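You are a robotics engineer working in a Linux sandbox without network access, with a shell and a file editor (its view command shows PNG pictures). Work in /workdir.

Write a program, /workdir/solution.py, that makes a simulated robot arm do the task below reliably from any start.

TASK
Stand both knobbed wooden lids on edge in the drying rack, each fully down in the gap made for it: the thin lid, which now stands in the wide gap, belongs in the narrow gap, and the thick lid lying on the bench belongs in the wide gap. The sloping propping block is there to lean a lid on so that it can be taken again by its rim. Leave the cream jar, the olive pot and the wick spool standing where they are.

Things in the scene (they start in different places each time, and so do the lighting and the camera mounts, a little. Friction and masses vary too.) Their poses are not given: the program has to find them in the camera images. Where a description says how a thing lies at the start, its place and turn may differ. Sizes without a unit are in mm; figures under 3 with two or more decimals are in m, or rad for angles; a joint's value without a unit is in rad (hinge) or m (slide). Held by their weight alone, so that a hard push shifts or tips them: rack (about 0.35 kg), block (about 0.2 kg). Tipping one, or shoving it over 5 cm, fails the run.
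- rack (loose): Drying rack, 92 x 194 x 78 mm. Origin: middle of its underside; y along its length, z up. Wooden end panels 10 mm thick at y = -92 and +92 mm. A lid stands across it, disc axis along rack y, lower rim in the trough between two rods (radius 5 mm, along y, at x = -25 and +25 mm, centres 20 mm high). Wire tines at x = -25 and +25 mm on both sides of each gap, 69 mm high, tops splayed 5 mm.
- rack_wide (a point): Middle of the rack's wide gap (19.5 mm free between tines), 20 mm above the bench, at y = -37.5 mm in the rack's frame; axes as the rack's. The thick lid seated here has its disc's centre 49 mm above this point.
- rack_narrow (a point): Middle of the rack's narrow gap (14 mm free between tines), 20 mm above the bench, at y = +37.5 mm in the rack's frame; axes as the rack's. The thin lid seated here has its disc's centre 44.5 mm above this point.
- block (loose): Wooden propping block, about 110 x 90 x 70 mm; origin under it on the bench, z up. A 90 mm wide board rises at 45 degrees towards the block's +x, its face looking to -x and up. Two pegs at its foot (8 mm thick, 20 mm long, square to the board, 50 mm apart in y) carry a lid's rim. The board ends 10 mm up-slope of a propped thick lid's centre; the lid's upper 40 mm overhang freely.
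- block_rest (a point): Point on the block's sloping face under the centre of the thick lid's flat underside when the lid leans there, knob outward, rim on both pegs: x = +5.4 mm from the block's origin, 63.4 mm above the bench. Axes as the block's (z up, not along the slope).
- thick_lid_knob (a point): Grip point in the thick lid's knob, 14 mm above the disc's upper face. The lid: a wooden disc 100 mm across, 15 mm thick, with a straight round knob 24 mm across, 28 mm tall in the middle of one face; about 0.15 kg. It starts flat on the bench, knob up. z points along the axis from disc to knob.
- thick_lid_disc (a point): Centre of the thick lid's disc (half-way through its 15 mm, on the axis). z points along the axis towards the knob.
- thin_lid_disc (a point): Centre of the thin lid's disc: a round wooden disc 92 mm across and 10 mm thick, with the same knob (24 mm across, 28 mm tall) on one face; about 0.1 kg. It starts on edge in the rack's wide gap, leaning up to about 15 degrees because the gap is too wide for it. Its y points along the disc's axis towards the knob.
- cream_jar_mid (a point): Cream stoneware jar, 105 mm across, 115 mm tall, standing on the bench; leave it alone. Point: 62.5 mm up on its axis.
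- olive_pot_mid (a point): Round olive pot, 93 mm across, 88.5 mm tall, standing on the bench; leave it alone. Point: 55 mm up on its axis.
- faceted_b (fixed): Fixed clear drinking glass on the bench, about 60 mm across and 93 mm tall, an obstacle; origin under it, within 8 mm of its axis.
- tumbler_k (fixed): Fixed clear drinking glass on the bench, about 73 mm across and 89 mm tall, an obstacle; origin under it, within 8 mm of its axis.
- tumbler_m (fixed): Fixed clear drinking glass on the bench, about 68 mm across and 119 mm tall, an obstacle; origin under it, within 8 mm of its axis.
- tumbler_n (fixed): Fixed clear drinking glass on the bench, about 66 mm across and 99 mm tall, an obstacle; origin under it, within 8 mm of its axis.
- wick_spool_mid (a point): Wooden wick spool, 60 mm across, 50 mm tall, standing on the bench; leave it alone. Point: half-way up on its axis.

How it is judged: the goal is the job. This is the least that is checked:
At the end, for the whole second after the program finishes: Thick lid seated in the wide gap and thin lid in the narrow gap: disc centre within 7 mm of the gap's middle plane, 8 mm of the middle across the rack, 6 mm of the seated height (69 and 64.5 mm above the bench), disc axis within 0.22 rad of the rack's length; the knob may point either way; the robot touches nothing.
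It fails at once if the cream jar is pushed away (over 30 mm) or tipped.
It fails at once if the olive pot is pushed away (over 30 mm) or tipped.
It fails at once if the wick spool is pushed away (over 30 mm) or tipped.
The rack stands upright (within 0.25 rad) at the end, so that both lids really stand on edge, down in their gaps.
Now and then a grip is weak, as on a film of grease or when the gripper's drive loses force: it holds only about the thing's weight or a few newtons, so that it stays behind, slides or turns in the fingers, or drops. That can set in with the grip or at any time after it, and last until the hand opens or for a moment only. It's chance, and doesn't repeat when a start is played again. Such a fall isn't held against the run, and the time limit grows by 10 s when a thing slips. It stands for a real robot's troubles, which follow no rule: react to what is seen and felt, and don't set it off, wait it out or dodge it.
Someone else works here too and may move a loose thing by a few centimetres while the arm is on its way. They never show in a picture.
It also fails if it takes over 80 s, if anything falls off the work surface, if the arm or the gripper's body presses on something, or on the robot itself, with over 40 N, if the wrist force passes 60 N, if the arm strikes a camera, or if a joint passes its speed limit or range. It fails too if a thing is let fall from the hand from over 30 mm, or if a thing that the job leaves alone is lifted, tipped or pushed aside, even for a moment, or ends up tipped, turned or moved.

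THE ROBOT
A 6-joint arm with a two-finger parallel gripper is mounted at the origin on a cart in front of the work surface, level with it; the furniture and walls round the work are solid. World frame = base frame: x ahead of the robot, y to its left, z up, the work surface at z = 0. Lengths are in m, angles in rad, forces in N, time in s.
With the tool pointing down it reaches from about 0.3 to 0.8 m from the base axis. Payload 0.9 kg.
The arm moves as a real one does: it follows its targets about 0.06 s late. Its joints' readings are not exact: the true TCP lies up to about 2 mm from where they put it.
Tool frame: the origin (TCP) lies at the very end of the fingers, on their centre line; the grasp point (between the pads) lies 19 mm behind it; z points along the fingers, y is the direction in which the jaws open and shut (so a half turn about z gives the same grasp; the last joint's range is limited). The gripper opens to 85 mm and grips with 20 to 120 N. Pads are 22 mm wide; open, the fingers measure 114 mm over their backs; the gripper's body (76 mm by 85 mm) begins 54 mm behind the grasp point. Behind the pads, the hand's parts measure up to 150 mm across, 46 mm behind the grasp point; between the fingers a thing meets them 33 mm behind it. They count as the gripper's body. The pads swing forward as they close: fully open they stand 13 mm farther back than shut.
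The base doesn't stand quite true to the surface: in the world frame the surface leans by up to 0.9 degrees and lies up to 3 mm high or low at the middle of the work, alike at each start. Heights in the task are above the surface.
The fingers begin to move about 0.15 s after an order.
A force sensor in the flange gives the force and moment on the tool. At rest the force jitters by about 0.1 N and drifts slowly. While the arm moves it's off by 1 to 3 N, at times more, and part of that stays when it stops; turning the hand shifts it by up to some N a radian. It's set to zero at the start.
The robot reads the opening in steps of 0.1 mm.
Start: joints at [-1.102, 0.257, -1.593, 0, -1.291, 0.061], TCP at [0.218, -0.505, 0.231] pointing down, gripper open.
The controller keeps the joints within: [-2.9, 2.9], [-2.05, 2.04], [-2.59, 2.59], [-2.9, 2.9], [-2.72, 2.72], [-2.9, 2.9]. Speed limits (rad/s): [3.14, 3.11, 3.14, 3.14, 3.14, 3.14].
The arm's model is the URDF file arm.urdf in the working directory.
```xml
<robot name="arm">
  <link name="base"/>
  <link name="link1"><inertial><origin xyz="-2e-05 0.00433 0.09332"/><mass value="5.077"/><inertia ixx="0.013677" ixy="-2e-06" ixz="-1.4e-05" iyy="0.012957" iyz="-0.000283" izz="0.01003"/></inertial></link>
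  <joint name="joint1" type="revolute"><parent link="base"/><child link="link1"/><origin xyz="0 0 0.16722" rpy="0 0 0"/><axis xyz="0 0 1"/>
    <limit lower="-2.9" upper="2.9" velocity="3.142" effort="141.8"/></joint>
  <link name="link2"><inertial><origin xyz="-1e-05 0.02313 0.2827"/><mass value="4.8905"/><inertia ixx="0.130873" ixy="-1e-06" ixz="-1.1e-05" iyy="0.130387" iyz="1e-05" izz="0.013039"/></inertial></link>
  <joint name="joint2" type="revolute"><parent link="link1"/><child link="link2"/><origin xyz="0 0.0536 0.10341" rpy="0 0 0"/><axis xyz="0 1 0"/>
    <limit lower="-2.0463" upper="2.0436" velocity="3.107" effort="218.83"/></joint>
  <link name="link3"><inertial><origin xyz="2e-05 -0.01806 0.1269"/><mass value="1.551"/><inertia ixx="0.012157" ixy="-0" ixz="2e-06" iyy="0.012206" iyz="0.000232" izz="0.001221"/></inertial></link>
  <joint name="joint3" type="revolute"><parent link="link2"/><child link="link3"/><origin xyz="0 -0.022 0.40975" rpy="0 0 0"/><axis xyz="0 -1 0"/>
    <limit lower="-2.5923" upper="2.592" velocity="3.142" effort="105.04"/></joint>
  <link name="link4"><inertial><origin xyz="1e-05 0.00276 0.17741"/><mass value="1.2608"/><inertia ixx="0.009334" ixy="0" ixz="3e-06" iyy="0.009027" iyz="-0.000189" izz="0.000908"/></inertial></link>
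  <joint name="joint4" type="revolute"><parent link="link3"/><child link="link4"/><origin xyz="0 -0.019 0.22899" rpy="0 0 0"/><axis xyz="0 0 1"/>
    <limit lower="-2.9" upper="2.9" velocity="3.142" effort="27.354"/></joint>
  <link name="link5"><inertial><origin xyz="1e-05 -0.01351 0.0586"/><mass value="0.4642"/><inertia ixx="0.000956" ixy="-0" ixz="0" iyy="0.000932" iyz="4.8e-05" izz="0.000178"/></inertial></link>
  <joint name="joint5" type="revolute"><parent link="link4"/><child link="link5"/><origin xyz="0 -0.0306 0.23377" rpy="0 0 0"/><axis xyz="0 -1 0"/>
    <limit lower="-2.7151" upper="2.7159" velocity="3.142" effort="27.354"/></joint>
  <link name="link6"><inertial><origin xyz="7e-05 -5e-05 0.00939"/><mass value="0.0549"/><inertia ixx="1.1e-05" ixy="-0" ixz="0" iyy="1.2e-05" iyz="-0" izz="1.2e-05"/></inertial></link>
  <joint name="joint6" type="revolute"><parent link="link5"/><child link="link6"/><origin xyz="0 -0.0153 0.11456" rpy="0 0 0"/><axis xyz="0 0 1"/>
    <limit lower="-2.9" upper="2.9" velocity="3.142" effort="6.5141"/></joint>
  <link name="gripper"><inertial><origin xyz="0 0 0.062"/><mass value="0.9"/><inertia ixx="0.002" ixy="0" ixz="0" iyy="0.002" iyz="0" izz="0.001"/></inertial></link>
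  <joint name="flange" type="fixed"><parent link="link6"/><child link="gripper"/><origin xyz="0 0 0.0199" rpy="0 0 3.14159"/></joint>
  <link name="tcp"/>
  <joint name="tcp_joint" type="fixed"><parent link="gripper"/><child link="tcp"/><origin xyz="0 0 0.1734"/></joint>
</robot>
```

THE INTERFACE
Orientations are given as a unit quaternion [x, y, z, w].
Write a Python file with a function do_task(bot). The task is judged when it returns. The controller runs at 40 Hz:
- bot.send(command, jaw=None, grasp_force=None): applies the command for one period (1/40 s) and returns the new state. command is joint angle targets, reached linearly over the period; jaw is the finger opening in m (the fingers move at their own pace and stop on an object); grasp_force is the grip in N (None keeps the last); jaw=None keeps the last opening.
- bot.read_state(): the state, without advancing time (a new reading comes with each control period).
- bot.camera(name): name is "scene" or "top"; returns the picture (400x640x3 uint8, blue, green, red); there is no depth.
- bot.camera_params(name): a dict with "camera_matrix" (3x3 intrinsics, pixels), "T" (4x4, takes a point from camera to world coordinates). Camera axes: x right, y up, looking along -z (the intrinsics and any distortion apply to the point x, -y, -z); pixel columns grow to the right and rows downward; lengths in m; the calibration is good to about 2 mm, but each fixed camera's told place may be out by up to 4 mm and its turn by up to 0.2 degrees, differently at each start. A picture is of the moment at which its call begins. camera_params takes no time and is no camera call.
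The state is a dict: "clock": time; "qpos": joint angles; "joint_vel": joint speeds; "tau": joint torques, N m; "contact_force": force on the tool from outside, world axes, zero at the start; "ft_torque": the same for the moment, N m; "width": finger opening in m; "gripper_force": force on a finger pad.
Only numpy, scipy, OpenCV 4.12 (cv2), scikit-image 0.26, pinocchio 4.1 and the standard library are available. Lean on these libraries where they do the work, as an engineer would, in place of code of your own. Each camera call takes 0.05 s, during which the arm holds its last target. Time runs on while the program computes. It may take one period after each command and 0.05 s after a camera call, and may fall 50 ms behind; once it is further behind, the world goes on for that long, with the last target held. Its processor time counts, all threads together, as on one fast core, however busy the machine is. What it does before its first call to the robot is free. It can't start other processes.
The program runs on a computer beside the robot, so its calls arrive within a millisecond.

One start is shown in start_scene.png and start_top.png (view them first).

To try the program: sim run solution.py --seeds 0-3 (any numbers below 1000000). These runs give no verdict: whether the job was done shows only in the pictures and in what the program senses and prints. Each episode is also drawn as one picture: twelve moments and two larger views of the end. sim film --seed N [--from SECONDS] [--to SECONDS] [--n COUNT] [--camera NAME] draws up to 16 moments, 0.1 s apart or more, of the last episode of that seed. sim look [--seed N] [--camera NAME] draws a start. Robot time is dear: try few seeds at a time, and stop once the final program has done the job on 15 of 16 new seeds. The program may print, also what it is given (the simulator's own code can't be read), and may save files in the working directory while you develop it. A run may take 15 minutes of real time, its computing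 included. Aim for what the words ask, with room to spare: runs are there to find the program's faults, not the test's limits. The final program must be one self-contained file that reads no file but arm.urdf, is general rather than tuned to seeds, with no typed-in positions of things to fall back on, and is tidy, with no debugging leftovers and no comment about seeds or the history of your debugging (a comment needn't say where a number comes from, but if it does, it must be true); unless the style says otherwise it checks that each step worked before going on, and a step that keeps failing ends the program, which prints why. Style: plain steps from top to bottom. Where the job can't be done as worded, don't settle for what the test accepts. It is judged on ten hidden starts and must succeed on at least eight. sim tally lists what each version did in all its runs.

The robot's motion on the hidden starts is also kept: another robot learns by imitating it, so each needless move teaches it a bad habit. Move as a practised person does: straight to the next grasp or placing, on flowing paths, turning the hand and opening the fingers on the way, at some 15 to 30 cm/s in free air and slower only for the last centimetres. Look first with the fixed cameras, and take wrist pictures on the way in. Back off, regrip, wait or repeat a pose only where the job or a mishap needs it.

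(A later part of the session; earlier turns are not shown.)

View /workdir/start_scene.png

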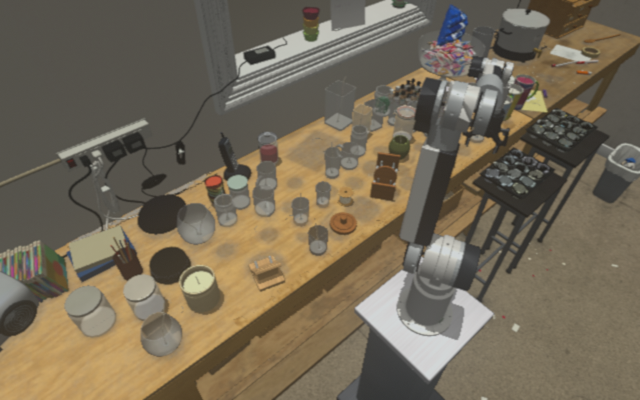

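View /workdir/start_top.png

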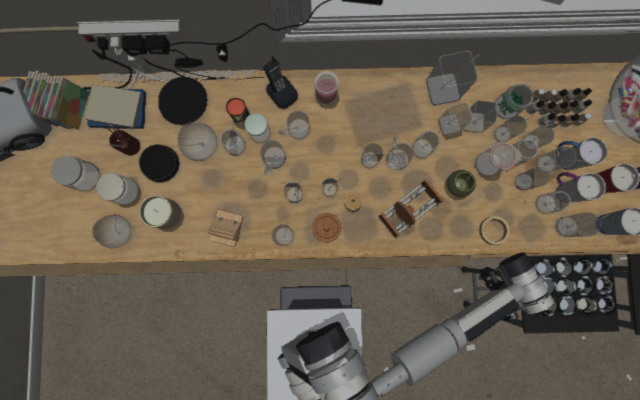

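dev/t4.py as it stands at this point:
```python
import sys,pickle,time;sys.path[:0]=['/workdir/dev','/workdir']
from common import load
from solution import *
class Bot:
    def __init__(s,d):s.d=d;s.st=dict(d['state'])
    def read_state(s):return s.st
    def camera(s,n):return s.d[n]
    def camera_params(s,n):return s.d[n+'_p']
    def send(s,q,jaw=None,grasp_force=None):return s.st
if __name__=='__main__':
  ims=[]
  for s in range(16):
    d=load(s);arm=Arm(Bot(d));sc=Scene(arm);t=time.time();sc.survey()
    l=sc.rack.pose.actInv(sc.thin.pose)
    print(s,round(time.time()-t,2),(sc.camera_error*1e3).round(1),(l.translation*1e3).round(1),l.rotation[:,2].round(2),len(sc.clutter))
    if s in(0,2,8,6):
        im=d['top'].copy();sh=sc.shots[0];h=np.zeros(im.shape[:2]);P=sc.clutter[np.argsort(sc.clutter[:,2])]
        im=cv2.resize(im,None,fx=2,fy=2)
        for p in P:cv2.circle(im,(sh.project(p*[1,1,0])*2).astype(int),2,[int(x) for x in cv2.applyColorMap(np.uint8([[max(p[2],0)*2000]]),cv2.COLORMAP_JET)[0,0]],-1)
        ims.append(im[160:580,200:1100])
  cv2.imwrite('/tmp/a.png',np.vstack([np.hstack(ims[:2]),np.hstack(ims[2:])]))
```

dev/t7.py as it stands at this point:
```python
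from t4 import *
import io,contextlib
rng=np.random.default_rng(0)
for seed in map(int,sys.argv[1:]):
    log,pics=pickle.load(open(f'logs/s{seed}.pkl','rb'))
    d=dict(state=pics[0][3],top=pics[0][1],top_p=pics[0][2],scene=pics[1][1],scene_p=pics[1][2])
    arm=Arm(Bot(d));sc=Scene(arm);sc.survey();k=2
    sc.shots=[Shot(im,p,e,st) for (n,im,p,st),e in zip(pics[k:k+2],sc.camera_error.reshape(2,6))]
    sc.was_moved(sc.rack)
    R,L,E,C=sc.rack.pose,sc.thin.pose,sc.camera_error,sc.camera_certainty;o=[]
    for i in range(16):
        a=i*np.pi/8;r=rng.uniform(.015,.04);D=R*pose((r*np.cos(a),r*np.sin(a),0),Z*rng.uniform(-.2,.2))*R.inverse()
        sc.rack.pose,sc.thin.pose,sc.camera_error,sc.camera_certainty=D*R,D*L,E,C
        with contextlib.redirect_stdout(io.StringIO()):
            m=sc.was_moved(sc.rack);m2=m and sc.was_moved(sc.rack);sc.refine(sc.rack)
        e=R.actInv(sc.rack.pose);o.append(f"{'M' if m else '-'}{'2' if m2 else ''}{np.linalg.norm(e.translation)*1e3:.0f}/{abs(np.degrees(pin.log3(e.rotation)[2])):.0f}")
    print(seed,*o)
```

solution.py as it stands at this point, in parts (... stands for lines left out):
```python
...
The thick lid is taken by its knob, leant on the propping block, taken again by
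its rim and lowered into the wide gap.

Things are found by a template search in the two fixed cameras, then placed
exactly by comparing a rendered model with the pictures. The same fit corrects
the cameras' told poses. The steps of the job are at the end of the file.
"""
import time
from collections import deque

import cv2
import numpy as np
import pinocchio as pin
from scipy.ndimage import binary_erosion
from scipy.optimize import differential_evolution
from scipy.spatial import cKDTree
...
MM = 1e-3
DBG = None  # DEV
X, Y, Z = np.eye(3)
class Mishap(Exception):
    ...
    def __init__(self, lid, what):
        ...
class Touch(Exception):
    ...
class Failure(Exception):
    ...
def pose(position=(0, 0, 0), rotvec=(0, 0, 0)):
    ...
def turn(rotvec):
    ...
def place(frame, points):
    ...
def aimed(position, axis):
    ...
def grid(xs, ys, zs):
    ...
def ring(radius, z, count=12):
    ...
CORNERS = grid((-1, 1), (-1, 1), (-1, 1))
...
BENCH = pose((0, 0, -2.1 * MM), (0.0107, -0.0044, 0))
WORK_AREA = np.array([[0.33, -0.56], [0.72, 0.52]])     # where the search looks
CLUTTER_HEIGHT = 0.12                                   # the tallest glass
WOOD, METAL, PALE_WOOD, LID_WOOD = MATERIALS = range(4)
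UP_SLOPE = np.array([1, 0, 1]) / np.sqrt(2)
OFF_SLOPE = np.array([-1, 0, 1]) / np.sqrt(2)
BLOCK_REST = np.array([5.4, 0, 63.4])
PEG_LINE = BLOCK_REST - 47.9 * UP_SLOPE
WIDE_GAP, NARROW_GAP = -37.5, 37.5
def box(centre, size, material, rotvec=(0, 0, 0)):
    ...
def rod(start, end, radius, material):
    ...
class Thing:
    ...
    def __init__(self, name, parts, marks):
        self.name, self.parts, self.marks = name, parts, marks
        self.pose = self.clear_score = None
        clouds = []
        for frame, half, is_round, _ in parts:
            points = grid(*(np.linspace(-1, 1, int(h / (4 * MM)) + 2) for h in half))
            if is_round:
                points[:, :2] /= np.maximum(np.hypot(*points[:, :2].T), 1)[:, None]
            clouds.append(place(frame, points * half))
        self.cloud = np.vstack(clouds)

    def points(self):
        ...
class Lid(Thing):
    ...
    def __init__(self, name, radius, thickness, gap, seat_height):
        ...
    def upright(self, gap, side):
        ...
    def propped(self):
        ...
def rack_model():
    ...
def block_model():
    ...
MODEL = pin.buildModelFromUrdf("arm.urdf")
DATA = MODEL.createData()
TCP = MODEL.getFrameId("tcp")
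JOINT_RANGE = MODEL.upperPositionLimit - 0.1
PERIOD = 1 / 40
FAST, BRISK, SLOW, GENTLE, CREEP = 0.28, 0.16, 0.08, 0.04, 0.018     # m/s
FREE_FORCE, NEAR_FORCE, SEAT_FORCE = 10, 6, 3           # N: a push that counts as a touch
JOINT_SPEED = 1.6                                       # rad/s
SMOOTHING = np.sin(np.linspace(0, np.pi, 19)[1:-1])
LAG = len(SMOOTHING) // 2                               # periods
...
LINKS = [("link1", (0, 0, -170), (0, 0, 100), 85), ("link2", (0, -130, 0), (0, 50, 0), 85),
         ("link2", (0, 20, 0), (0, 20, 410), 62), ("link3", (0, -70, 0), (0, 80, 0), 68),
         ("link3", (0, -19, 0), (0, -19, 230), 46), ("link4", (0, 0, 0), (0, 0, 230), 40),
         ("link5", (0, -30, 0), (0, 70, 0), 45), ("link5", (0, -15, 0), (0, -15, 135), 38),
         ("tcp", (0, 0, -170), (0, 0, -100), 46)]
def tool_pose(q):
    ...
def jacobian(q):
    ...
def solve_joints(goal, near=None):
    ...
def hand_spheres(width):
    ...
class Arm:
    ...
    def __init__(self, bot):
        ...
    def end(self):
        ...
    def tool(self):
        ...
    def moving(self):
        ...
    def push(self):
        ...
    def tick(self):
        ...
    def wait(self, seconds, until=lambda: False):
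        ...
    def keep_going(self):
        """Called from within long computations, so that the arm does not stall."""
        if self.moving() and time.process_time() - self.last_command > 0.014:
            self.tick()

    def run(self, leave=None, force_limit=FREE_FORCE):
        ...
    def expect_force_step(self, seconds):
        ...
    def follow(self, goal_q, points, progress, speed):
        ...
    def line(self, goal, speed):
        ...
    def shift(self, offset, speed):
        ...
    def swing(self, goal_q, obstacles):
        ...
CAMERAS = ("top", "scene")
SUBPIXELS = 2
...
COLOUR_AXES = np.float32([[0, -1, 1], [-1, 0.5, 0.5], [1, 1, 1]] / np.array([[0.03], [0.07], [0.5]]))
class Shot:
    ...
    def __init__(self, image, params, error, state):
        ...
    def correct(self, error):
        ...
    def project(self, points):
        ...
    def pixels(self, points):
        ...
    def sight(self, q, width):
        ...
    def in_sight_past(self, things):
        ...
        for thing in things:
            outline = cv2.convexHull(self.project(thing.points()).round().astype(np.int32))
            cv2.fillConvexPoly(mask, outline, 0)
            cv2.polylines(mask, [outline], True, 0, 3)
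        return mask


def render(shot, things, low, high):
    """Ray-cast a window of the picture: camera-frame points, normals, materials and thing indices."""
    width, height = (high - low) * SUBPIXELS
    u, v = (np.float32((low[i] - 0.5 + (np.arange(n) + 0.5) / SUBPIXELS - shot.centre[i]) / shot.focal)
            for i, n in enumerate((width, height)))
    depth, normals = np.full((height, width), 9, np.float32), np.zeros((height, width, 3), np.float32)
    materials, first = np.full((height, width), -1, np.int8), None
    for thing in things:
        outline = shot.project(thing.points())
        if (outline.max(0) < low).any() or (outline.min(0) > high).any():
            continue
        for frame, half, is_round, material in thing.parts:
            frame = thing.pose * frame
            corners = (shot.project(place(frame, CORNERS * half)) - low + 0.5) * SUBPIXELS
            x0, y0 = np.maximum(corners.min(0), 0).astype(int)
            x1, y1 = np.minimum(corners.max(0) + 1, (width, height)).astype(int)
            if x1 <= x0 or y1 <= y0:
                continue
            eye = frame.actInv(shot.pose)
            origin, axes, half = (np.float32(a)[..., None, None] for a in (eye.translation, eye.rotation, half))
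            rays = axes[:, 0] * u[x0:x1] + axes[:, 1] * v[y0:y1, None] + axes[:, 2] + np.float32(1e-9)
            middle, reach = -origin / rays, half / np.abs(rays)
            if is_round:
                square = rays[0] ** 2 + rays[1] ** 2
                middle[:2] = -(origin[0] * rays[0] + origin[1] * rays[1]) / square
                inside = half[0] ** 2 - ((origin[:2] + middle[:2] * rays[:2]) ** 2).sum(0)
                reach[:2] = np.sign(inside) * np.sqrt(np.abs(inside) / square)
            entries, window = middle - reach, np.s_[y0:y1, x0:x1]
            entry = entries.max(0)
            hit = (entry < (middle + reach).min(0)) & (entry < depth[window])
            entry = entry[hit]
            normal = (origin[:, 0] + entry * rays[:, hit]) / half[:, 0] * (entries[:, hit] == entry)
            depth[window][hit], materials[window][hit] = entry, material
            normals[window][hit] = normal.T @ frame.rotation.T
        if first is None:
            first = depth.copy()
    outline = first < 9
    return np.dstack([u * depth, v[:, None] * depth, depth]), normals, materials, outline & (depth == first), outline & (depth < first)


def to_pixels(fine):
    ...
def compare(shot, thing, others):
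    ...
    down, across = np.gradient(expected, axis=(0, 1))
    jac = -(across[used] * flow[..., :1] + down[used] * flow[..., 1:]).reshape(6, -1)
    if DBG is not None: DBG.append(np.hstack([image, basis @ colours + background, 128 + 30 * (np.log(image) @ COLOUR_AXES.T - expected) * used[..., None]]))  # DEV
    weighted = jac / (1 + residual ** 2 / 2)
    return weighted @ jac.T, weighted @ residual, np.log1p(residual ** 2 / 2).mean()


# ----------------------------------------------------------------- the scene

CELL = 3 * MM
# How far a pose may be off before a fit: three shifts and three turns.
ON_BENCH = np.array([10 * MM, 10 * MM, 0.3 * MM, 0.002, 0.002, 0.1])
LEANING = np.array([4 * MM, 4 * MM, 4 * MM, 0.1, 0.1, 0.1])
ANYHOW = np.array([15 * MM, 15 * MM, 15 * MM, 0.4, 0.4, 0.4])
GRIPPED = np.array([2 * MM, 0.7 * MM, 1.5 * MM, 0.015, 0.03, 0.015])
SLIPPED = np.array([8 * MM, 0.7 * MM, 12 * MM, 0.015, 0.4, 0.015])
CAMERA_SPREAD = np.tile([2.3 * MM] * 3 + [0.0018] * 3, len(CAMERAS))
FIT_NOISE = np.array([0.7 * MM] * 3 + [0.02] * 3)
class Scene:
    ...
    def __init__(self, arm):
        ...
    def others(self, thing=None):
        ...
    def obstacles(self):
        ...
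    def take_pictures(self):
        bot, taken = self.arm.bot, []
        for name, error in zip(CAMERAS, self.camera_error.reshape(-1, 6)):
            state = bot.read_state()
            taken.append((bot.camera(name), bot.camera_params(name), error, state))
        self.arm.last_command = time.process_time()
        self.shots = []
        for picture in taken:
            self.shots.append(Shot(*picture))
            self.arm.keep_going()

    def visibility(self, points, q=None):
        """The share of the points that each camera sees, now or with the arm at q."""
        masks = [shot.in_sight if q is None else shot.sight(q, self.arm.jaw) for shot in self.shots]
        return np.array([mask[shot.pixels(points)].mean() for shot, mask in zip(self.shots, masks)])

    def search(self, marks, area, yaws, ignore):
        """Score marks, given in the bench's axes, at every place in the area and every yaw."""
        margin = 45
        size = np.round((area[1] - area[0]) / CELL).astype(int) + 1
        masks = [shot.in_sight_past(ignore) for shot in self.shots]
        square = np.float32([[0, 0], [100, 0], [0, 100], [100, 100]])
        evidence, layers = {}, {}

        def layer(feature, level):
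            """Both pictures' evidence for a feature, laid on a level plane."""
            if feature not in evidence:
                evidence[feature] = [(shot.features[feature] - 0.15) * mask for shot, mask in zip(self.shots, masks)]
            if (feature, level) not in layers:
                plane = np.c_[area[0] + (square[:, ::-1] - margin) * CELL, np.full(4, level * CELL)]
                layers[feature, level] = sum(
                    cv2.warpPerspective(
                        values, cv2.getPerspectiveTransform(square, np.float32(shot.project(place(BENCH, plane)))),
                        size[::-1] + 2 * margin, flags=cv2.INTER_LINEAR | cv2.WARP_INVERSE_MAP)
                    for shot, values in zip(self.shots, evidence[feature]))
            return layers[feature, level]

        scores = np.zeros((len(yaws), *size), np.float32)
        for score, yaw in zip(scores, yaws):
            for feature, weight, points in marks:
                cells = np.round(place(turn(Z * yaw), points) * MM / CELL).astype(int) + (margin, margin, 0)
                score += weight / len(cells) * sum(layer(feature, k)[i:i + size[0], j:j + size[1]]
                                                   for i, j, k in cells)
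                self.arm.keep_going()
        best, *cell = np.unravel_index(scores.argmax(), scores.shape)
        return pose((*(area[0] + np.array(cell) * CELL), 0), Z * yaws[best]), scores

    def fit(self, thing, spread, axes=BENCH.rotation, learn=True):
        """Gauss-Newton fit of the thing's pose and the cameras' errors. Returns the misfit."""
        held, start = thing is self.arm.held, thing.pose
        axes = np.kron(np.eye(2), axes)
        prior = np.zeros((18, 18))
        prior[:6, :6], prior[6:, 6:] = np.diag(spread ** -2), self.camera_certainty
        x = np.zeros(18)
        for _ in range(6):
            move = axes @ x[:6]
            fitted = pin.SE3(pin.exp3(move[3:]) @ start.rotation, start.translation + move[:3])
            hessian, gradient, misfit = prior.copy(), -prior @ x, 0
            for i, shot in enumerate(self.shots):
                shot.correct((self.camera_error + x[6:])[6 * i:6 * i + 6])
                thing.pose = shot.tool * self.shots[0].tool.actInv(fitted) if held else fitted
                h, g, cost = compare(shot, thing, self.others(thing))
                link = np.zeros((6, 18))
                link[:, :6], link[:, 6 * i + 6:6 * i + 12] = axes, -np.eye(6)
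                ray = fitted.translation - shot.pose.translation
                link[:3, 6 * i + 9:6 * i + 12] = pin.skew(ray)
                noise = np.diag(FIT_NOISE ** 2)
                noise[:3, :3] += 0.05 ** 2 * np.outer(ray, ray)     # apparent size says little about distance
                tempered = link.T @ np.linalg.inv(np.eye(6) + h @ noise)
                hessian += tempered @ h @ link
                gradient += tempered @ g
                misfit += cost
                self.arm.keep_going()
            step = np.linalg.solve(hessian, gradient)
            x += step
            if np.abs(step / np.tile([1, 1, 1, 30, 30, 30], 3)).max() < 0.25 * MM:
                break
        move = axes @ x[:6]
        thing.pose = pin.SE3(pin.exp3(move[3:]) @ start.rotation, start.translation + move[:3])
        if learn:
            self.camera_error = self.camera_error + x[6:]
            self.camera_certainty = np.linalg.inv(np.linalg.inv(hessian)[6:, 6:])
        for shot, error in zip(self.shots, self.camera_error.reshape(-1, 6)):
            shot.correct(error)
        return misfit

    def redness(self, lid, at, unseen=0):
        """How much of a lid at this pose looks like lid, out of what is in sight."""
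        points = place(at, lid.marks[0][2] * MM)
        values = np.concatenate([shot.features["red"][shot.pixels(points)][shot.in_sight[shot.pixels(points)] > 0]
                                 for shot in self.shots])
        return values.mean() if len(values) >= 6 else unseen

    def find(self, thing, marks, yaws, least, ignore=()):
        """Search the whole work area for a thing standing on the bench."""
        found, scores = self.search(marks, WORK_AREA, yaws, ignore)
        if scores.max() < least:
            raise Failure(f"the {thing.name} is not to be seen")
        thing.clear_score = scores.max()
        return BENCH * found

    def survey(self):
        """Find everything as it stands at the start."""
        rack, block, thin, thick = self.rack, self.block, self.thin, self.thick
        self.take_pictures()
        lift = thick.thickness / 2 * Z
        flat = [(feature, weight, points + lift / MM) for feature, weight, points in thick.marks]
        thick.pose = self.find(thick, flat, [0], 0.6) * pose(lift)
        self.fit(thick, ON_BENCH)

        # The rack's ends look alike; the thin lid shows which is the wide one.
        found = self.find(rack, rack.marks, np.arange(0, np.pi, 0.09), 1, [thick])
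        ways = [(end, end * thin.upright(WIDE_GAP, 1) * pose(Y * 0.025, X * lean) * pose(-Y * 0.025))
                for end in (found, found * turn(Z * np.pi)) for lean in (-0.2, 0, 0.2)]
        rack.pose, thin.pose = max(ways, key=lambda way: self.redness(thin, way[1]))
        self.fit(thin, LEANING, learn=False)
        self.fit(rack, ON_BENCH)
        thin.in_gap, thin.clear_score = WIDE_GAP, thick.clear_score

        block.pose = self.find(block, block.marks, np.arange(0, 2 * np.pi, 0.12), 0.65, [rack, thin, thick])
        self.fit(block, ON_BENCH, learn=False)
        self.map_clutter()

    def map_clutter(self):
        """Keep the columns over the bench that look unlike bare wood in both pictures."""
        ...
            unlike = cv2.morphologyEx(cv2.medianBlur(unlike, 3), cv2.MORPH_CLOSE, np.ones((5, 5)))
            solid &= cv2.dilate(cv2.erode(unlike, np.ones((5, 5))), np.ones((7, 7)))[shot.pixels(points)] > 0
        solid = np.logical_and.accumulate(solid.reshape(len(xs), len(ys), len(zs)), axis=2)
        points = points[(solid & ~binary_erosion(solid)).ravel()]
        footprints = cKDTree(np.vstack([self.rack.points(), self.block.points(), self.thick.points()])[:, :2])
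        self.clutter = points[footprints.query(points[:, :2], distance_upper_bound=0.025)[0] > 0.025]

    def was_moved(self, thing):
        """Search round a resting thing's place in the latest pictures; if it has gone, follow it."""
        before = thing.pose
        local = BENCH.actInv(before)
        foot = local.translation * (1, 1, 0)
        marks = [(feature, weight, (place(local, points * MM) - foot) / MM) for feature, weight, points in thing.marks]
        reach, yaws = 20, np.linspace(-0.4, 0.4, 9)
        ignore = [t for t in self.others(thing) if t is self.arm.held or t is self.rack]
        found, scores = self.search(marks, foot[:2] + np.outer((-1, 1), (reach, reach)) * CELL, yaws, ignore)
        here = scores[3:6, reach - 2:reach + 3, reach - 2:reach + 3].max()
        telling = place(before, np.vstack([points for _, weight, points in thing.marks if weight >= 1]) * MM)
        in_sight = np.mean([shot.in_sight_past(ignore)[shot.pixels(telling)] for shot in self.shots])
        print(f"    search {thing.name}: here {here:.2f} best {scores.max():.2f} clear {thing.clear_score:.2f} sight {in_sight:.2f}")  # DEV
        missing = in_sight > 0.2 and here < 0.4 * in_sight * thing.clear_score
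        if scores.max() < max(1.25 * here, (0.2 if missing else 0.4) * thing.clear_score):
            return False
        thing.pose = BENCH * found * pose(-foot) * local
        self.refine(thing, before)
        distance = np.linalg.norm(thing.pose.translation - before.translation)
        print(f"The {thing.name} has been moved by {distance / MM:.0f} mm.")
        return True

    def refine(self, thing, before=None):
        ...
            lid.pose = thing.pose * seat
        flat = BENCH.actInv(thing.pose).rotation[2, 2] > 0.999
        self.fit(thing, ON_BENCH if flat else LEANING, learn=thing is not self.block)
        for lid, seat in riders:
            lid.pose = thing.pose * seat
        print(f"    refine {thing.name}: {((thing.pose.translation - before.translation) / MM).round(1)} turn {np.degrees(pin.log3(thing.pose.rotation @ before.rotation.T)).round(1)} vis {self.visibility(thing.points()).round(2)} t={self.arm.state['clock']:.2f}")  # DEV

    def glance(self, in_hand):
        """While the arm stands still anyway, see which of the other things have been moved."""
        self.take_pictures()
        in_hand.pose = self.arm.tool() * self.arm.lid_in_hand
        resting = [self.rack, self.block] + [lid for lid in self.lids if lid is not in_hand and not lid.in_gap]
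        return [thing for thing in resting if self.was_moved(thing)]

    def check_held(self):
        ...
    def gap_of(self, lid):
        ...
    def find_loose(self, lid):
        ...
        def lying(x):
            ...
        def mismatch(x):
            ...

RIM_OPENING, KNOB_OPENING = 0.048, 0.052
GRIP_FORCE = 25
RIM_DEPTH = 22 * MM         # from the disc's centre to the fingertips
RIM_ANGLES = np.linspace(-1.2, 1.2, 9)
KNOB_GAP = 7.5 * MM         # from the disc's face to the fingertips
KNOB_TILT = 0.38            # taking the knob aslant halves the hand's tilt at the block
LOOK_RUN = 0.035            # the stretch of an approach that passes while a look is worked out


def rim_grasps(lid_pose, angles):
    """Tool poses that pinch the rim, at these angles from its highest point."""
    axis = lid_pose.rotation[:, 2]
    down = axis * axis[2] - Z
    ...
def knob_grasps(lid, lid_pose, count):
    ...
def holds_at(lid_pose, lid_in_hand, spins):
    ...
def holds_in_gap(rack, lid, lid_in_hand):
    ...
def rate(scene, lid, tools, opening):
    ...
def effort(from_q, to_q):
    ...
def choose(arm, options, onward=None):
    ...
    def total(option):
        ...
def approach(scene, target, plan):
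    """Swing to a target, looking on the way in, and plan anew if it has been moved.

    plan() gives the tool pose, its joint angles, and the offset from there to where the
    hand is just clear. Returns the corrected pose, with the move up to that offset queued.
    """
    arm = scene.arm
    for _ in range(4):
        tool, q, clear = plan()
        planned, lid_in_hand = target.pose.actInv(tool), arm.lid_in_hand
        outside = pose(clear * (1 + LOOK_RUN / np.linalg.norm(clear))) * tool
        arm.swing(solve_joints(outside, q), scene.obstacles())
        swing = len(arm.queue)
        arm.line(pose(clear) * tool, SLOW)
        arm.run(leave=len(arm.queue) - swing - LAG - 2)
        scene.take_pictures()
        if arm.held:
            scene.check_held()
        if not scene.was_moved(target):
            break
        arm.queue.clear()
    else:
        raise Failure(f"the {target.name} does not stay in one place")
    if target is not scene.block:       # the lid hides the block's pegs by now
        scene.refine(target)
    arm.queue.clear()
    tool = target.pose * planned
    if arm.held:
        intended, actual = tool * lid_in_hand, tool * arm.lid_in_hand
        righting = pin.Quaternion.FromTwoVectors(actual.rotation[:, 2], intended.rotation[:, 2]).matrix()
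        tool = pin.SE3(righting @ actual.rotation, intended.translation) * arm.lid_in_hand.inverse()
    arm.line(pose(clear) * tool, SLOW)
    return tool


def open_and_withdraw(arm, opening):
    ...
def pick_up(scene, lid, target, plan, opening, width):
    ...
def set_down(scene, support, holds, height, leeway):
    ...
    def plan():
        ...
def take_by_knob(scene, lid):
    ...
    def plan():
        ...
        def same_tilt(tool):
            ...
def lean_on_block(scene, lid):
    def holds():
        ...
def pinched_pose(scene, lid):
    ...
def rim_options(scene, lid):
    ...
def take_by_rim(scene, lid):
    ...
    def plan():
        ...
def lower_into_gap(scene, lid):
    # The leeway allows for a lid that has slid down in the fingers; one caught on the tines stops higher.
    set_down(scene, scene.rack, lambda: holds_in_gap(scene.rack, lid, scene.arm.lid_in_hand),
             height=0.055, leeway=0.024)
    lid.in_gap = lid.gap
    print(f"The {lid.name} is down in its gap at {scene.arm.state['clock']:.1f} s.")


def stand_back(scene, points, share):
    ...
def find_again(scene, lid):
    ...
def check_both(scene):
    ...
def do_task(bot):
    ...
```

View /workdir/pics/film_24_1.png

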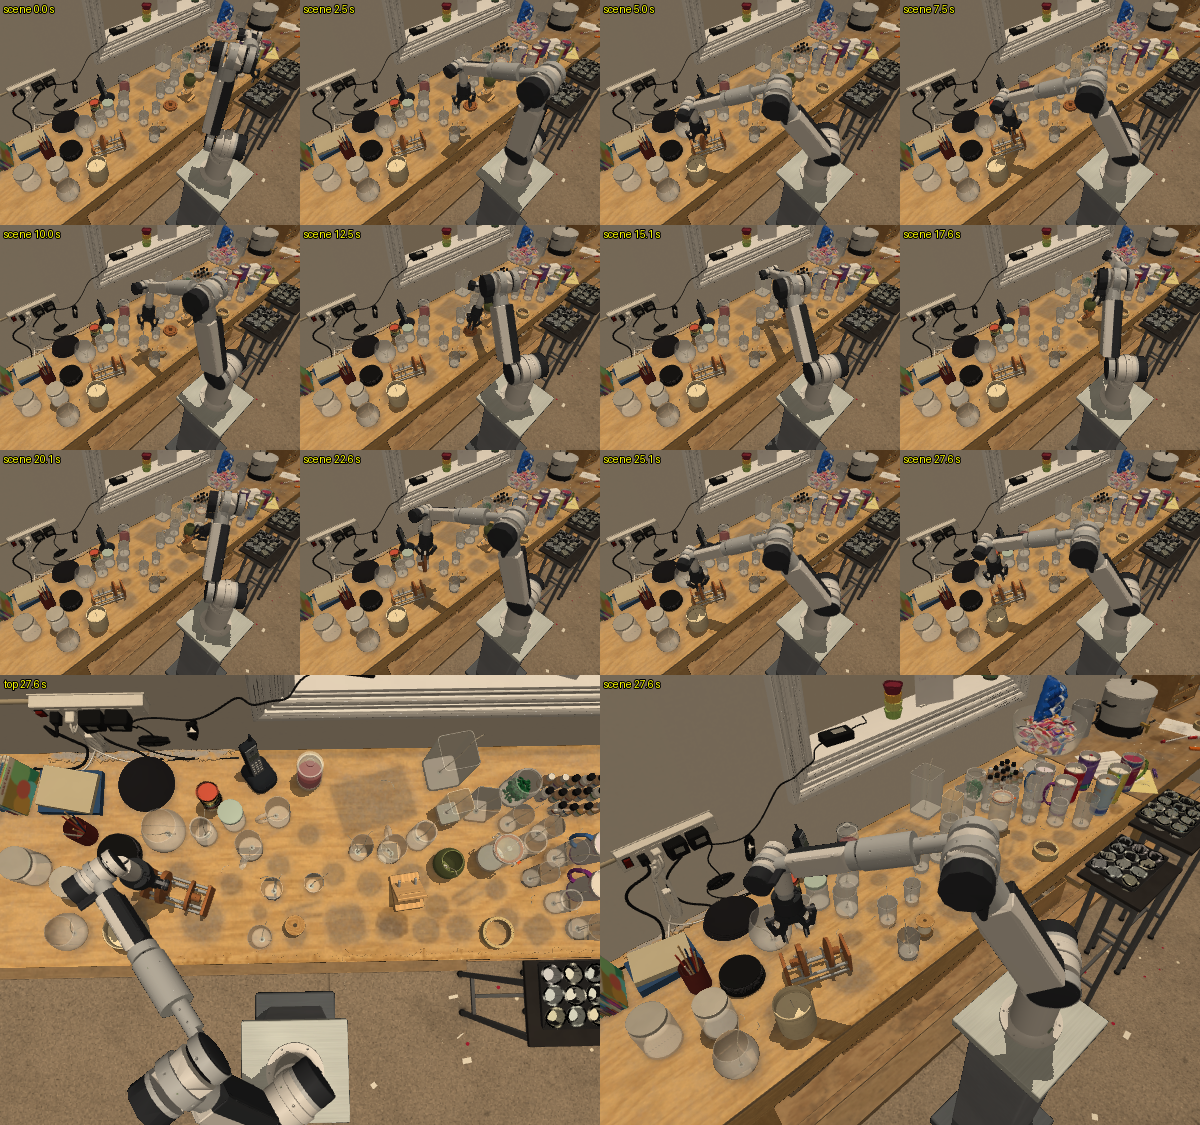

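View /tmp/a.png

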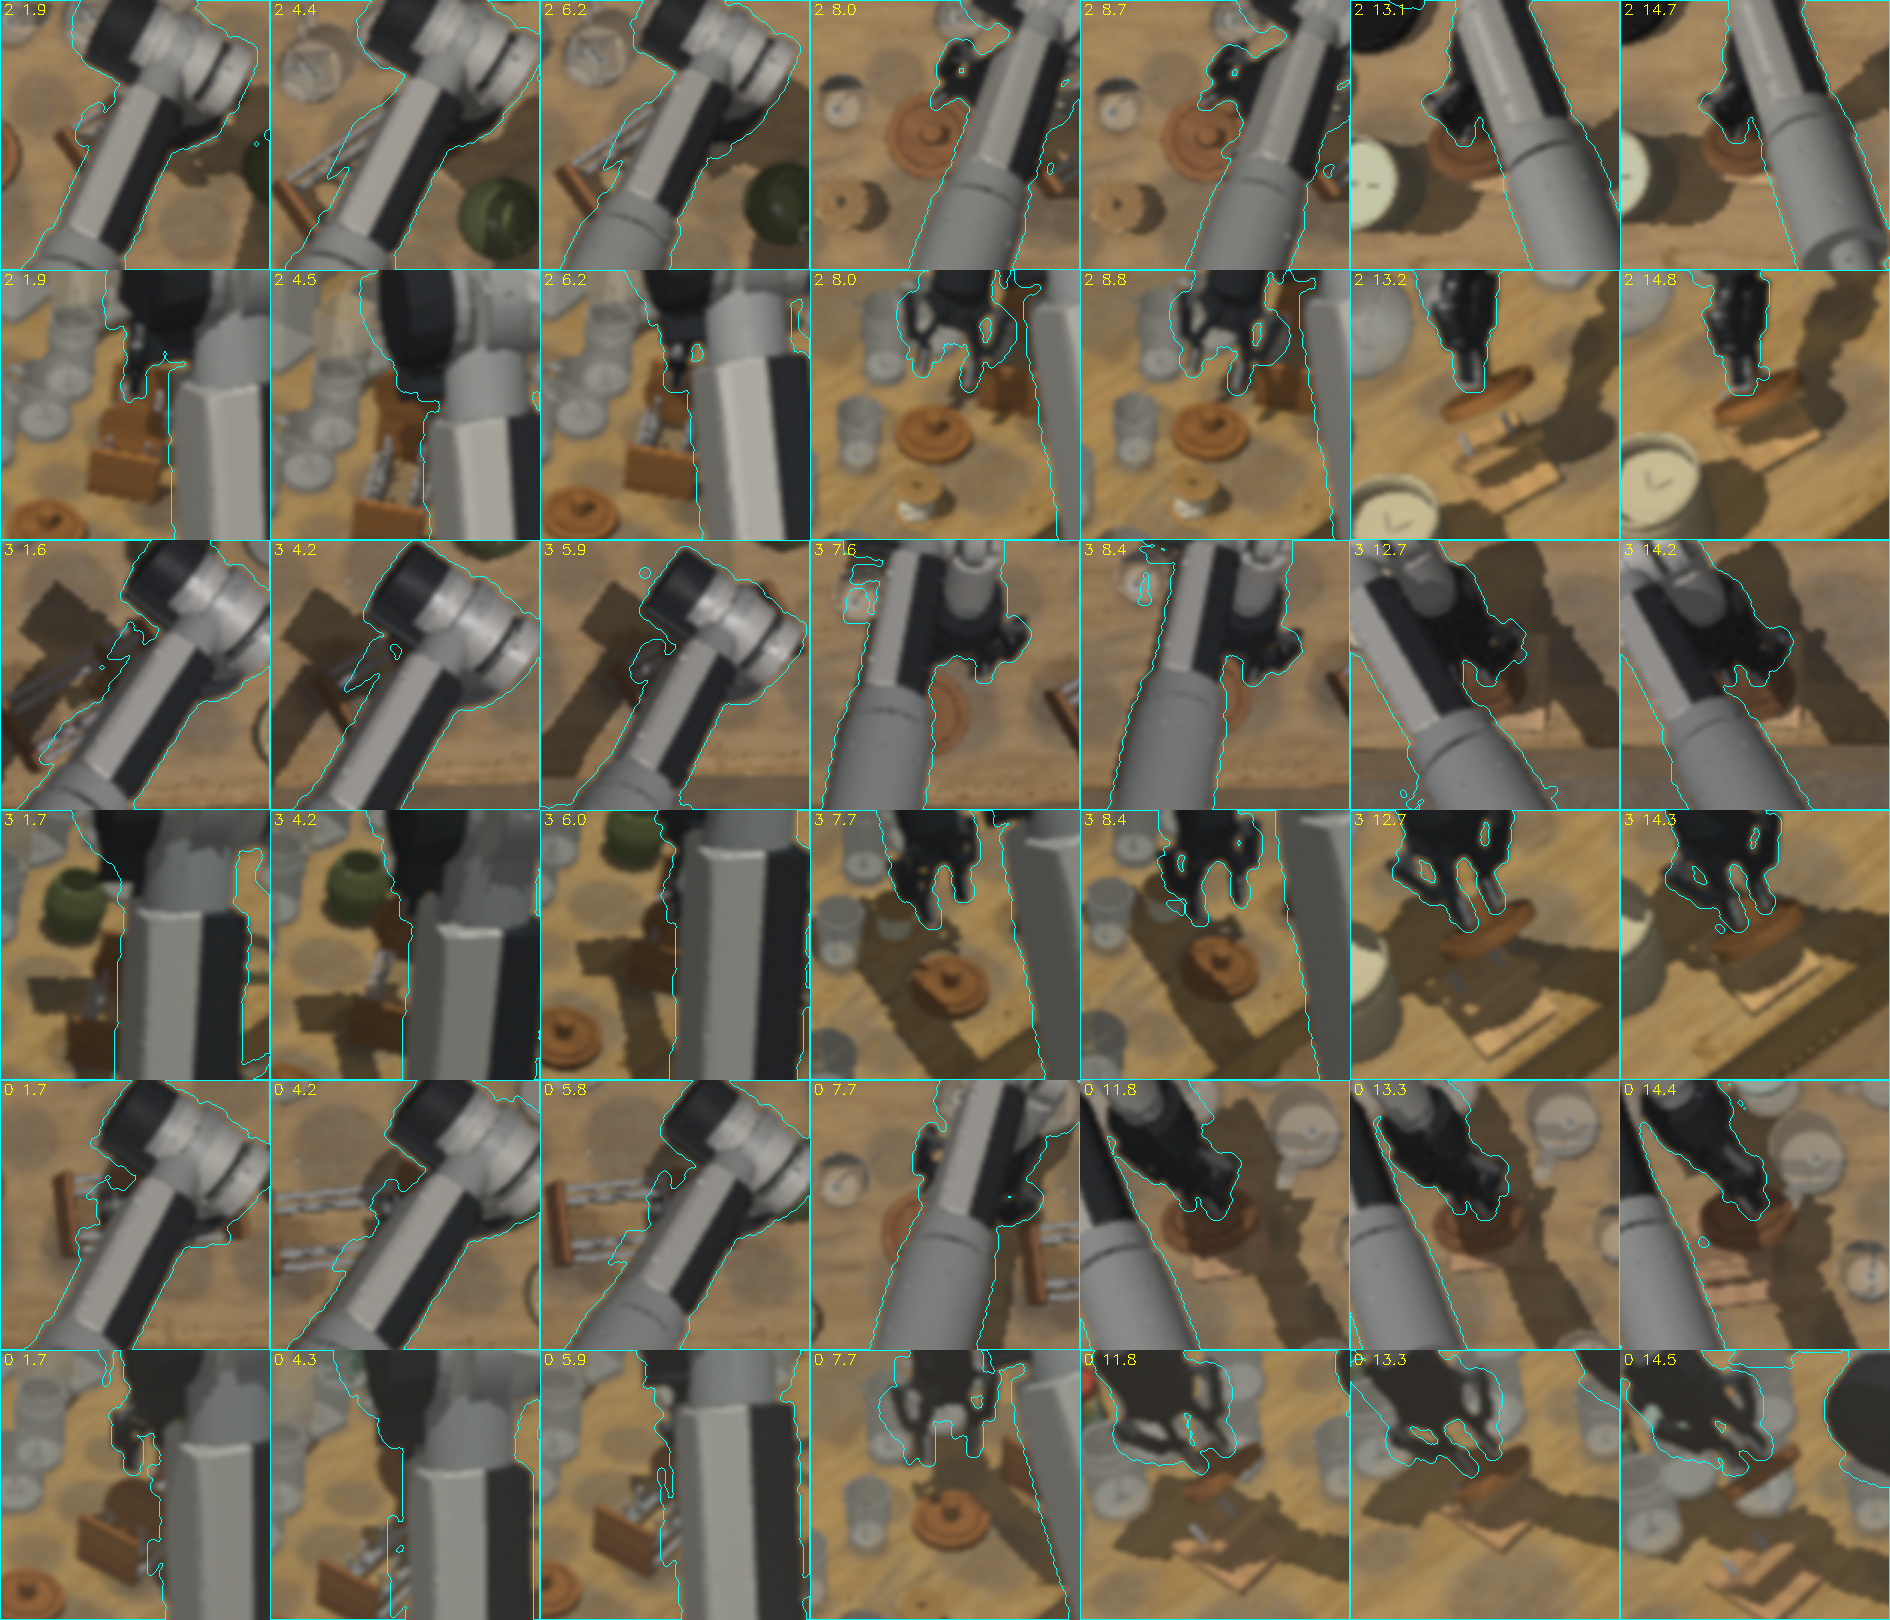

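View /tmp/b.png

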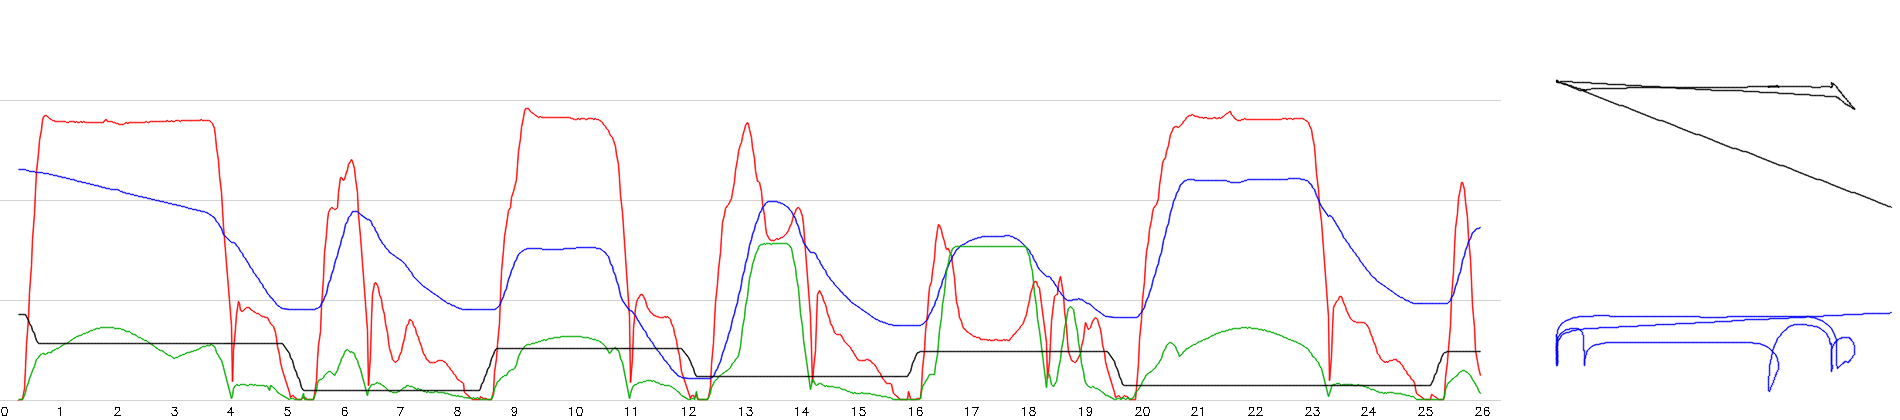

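```bash
cd /workdir; python3 - <<'E'
s=open('solution.py').read()
def rep(a,b):
    global s
    assert a in s,a
    s=s.replace(a,b)
def between(a,b,new):
    global s
    i=s.index(a);j=s.index(b,i);s=s[:i]+new+s[j:]
rep('''self.name, self.parts, self.marks = name, parts, marks
        self.pose = self.clear_score = None
''','''self.name, self.parts, self.marks, self.pose = name, parts, marks, None
''')
rep('''        thing.clear_score = scores.max()
''','')
rep("thin.in_gap, thin.clear_score = WIDE_GAP, thick.clear_score","thin.in_gap = WIDE_GAP")
rep("def render(shot, things, low, high):","def render(shot, things, low, high, subpixels=SUBPIXELS):")
rep("(high - low) * SUBPIXELS","(high - low) * subpixels");rep("0.5) / SUBPIXELS -","0.5) / subpixels -");rep("low + 0.5) * SUBPIXELS","low + 0.5) * subpixels")
rep('''

# ----------------------------------------------------------------- the scene
''','''

def slide(shot, things, in_sight, shifts):
    """How much of the picture's red and wire the things explain, for each of a grid of small shifts."""
    reach = 26
    points = np.vstack([thing.points() for thing in things])
    outline, middle = shot.project(points), points.mean(0)
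    low, high = outline.min(0).astype(int) - 2, outline.max(0).astype(int) + 4
    materials = render(shot, things, low, high, subpixels=1)[2]

    def window(image):
        return cv2.getRectSubPix(image, (high - low + 2 * reach).tolist(), ((low + high - 1) / 2).tolist())

    in_sight, gain = window(np.float32(in_sight)), 0
    for feature, model in (("red", 0.9 * np.isin(materials, (WOOD, LID_WOOD))), ("wire", 0.8 * (materials == METAL))):
        model = cv2.GaussianBlur(np.float32(model), (3, 3), 0.7)
        gain += (cv2.matchTemplate(2 * window(shot.features[feature]) * in_sight, model, cv2.TM_CCORR)
                 - cv2.matchTemplate(in_sight, model ** 2, cv2.TM_CCORR))
    offsets = np.float32(shot.project(middle + shifts) - shot.project(middle) + reach)
    return cv2.remap(gain, offsets, None, cv2.INTER_LINEAR)


# ----------------------------------------------------------------- the scene
''')
between("    def was_moved(self, thing):","    def glance",'''    def riders(self, thing):
        return [lid for lid in self.lids if thing is self.rack and lid.in_gap]

    def put(self, thing, at):
        """Set a thing's pose; the lids in the rack go along with it."""
        for lid in self.riders(thing):
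            lid.pose = at * thing.pose.actInv(lid.pose)
        thing.pose = at

    def was_moved(self, thing):
        """Search round a resting thing's place in the latest pictures; if it has gone, follow it."""
        before, group = thing.pose, [thing] + self.riders(thing)
        masks = [shot.in_sight_past(t for t in self.others(self.block) if t not in group) for shot in self.shots]
        steps = np.arange(-24, 25) * 2.5 * MM
        shifts = grid(steps, steps, 0).reshape(len(steps), len(steps), 3) @ BENCH.rotation.T

        def turned(yaw):
            return pin.SE3(pin.exp3(BENCH.rotation[:, 2] * yaw) @ before.rotation, before.translation)

        def scores(yaw):
            self.put(thing, turned(yaw))
            gain = sum(slide(shot, group, mask, shifts) for shot, mask in zip(self.shots, masks))
            self.put(thing, before)
            self.arm.keep_going()
            return gain

        yaws = [0] if isinstance(thing, Lid) else [0, -0.12, 0.12, -0.24, 0.24, -0.36, 0.36]
        gains = np.array([scores(yaw) for yaw in yaws])
        here = gains[0][np.linalg.norm(shifts, axis=2) < 6 * MM].max()
        print(f"    search {thing.name}: here {here:.1f} best {gains.max():.1f}")  # DEV
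        if gains.max() < 1.04 * max(here, 0) + 4:
            return False
        best, *cell = np.unravel_index(gains.argmax(), gains.shape)
        self.put(thing, pose(shifts[tuple(cell)]) * turned(yaws[best]))
        self.refine(thing)
        distance = np.linalg.norm(thing.pose.translation - before.translation)
        if distance > 10 * MM:
            print(f"The {thing.name} has been moved by {distance / MM:.0f} mm.")
        return distance > 10 * MM

    def refine(self, thing):
        """Fit a resting thing to the latest pictures."""
        before = thing.pose
        flat = BENCH.actInv(before).rotation[2, 2] > 0.999
        self.fit(thing, ON_BENCH if flat else LEANING, learn=thing is not self.block)
        fitted, thing.pose = thing.pose, before
        self.put(thing, fitted)
        print(f"    refine {thing.name}: {((thing.pose.translation - before.translation) / MM).round(1)} turn {np.degrees(pin.log3(thing.pose.rotation @ before.rotation.T)).round(1)} vis {self.visibility(thing.points()).round(2)} t={self.arm.state['clock']:.2f}")  # DEV

''')
rep('''        x = np.zeros(18)
''','''        if isinstance(thing, Lid):      # a spin about its own axis cannot be seen
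            spin = start.rotation[:, 2] @ axes[3:, 3:]
            prior[3:6, 3:6] += 1e7 * np.outer(spin, spin)
        x = np.zeros(18)
''')
between("        bot, taken = self.arm.bot, []","    def visibility",'''        """Take one picture with each camera; a moving arm goes on between the two."""
        arm, self.shots = self.arm, []
        for name, error in zip(CAMERAS, self.camera_error.reshape(-1, 6)):
            if self.shots and arm.queue:
                arm.wait(3 * PERIOD)
            state, image = arm.bot.read_state(), arm.bot.camera(name)
            arm.last_command = time.process_time()
            self.shots.append(Shot(image, arm.bot.camera_params(name), error, state))

''')
rep("self.last_command > 0.014","self.last_command > 0.016")
rep("LOOK_RUN = 0.035 ","LOOK_RUN = 0.04  ")
rep("swing - LAG - 2)","swing - LAG)")
rep("height=0.055","height=0.05")
between("    def search(self, marks","    def fit(",'''    def search(self, thing, yaws, least, ignore=(), lift=0):
        """Find a thing standing on the bench by scoring its marks at every place and yaw."""
        margin = 45
        size = np.round((WORK_AREA[1] - WORK_AREA[0]) / CELL).astype(int)
        masks = [shot.in_sight_past(ignore) for shot in self.shots]
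        square = np.float32([[0, 0], [100, 0], [0, 100], [100, 100]])

        @functools.cache
        def layer(feature, level):
            """Both pictures' evidence for a feature, laid on a level plane."""
            plane = np.c_[WORK_AREA[0] + (square[:, ::-1] - margin) * CELL, np.full(4, level * CELL + lift)]
            total = 0
            for shot, mask in zip(self.shots, masks):
                warp = cv2.getPerspectiveTransform(np.float32(shot.project(place(BENCH, plane))), square)
                total += cv2.warpPerspective((shot.features[feature] - 0.15) * mask, warp, size[::-1] + 2 * margin)
            return total

        scores = np.zeros((len(yaws), *size), np.float32)
        for score, yaw in zip(scores, yaws):
            for feature, weight, points in thing.marks:
                cells = np.round(place(turn(Z * yaw), points) * MM / CELL).astype(int) + (margin, margin, 0)
                score += weight / len(cells) * sum(layer(feature, k)[i:i + size[0], j:j + size[1]]
                                                   for i, j, k in cells)
        if scores.max() < least:
            raise Failure(f"the {thing.name} is not to be seen")
        best, *cell = np.unravel_index(scores.argmax(), scores.shape)
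        return BENCH * pose((*(WORK_AREA[0] + np.array(cell) * CELL), lift), Z * yaws[best])

''')
between("    def find(self, thing","    def survey","")
between("        lift = thick.thickness / 2 * Z","        self.fit(thick","        thick.pose = self.search(thick, [0], 0.6, lift=thick.thickness / 2)\n")
rep("self.find(rack, rack.marks, ","self.search(rack, ");rep("self.find(block, block.marks, ","self.search(block, ")
rep("import time\n","import functools\nimport time\n")
open('solution.py','w').write(s)
E
cat > dev/t7.py <<'E'
from t4 import *
import io,contextlib
rng=np.random.default_rng(0)
for seed in map(int,sys.argv[1:]):
    log,pics=pickle.load(open(f'logs/s{seed}.pkl','rb'))
    d=dict(state=pics[0][3],top=pics[0][1],top_p=pics[0][2],scene=pics[1][1],scene_p=pics[1][2])
    arm=Arm(Bot(d));sc=Scene(arm);sc.survey()
    for th,k in((sc.rack,2),(sc.block,2),(sc.thick,4)):
      sc.shots=[Shot(im,p,e,st) for (n,im,p,st),e in zip(pics[k:k+2],sc.camera_error.reshape(2,6))]
      t=time.time();sc.was_moved(th);print(round(time.time()-t,3))
      R,L,E,C=th.pose,sc.thin.pose,sc.camera_error,sc.camera_certainty;o=[]
      for i in range(16):
        a=i*np.pi/8;r=rng.uniform(.015,.04)
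        sc.put(th,R*pose((r*np.cos(a),r*np.sin(a),0),Z*rng.uniform(-.2,.2)*(th is not sc.thick)))
        with contextlib.redirect_stdout(io.StringIO()):
            m=sc.was_moved(th);m2=m and sc.was_moved(th);sc.refine(th)
        e=R.actInv(th.pose);o.append(f"{'M' if m else '-'}{'2' if m2 else ''}{np.linalg.norm(e.translation)*1e3:.0f}/{abs(np.degrees(pin.log3(e.rotation)[2])):.0f}")
        th.pose,sc.thin.pose,sc.camera_error,sc.camera_certainty=R,L,E,C
      print(seed,th.name,*o)
E
OMP_NUM_THREADS=1 python3 dev/t7.py 0 1 2 3
```

```text
    search rack: here 775.7 best 775.7
0.308
0 rack M2/0 M1/0 M2/0 M1/0 M1/0 M1/0 M2/0 M1/0 M2/0 M2/0 M2/0 M2/0 M2/0 M2/0 M2/0 M2/0
    search block: here 35.7 best 35.7
0.046
0 block M0/1 M0/0 M0/0 M0/0 M0/0 M0/0 M0/0 M0/0 M0/0 M0/1 M0/0 M0/0 M0/0 M0/1 M0/0 M0/0
    search thick lid: here 977.0 best 977.0
0.007
0 thick lid M0/0 M0/0 M0/0 M1/0 M0/0 M1/0 M0/0 M1/0 M1/0 M0/0 M0/0 M0/0 M0/0 M0/0 M0/0 M0/0
    search rack: here 980.3 best 980.3
0.35
1 rack M1/0 M1/0 M2/0 M1/0 M1/0 M1/0 M1/0 M1/0 M1/0 M1/0 M1/0 M1/0 M1/0 M1/0 M1/0 M1/0
    search block: here 10.9 best 10.9
0.044
1 block M0/1 M0/1 M1/1 M0/1 M1/1 M1/1 M0/0 M0/1 M1/1 M1/1 M0/0 M1/1 M0/0 M0/0 M0/1 M1/1
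    search thick lid: here 622.9 best 622.9
0.006
1 thick lid M2/0 M2/0 M2/0 M2/0 M2/0 M2/0 M2/0 M2/0 M2/0 M2/0 M2/0 M2/0 M2/0 M2/0 M2/0 M2/0
    search rack: here 716.2 best 716.2
0.254
2 rack M1/0 M1/0 M1/0 M1/0 M1/0 M1/0 M1/0 M1/0 M2/0 M2/0 M2/0 M2/0 M1/0 M1/0 M2/0 M2/0
    search block: here 31.9 best 31.9
0.042
2 block M0/1 M1/1 M0/1 M0/1 M0/1 M0/1 M0/1 M0/1 M0/1 M0/1 M1/1 M0/1 M0/1 M0/1 M0/1 M0/1
    search thick lid: here 670.5 best 849.4
    refine thick lid: [-0.9 -0.7 -0. ] turn [ 0.  0. -0.] vis [1. 1.] t=0.00
The thick lid has been moved by 19 mm.
0.023
2 thick lid M0/0 M0/0 M0/0 M0/0 M0/0 M0/0 M0/0 M0/0 M0/0 M0/0 M0/0 M0/0 M0/0 M0/0 M0/0 M0/0
    search rack: here 568.3 best 568.3
0.24
3 rack M1/1 M1/1 M1/0 M1/0 M1/1 M1/0 M2/0 M1/1 M1/0 M1/0 M1/1 M2/1 M2/0 M2/0 M2/0 M1/0
    search block: here 35.6 best 35.6
0.043
3 block M1/0 M1/0 M1/0 M0/0 M0/0 M1/0 M1/0 M0/0 M0/0 M0/0 M1/0 M1/0 M1/0 M0/0 M0/0 M0/0
    search thick lid: here 542.0 best 877.0
    refine thick lid: [-0.6 -0.3 -0. ] turn [0. 0. 0.] vis [1. 1.] t=0.00
The thick lid has been moved by 26 mm.
0.021
3 thick lid M0/0 M0/0 M0/0 M0/0 M0/0 M0/0 M0/0 M0/0 M0/0 M0/0 M0/0 M0/0 M0/0 M0/0 M0/0 M0/0
```

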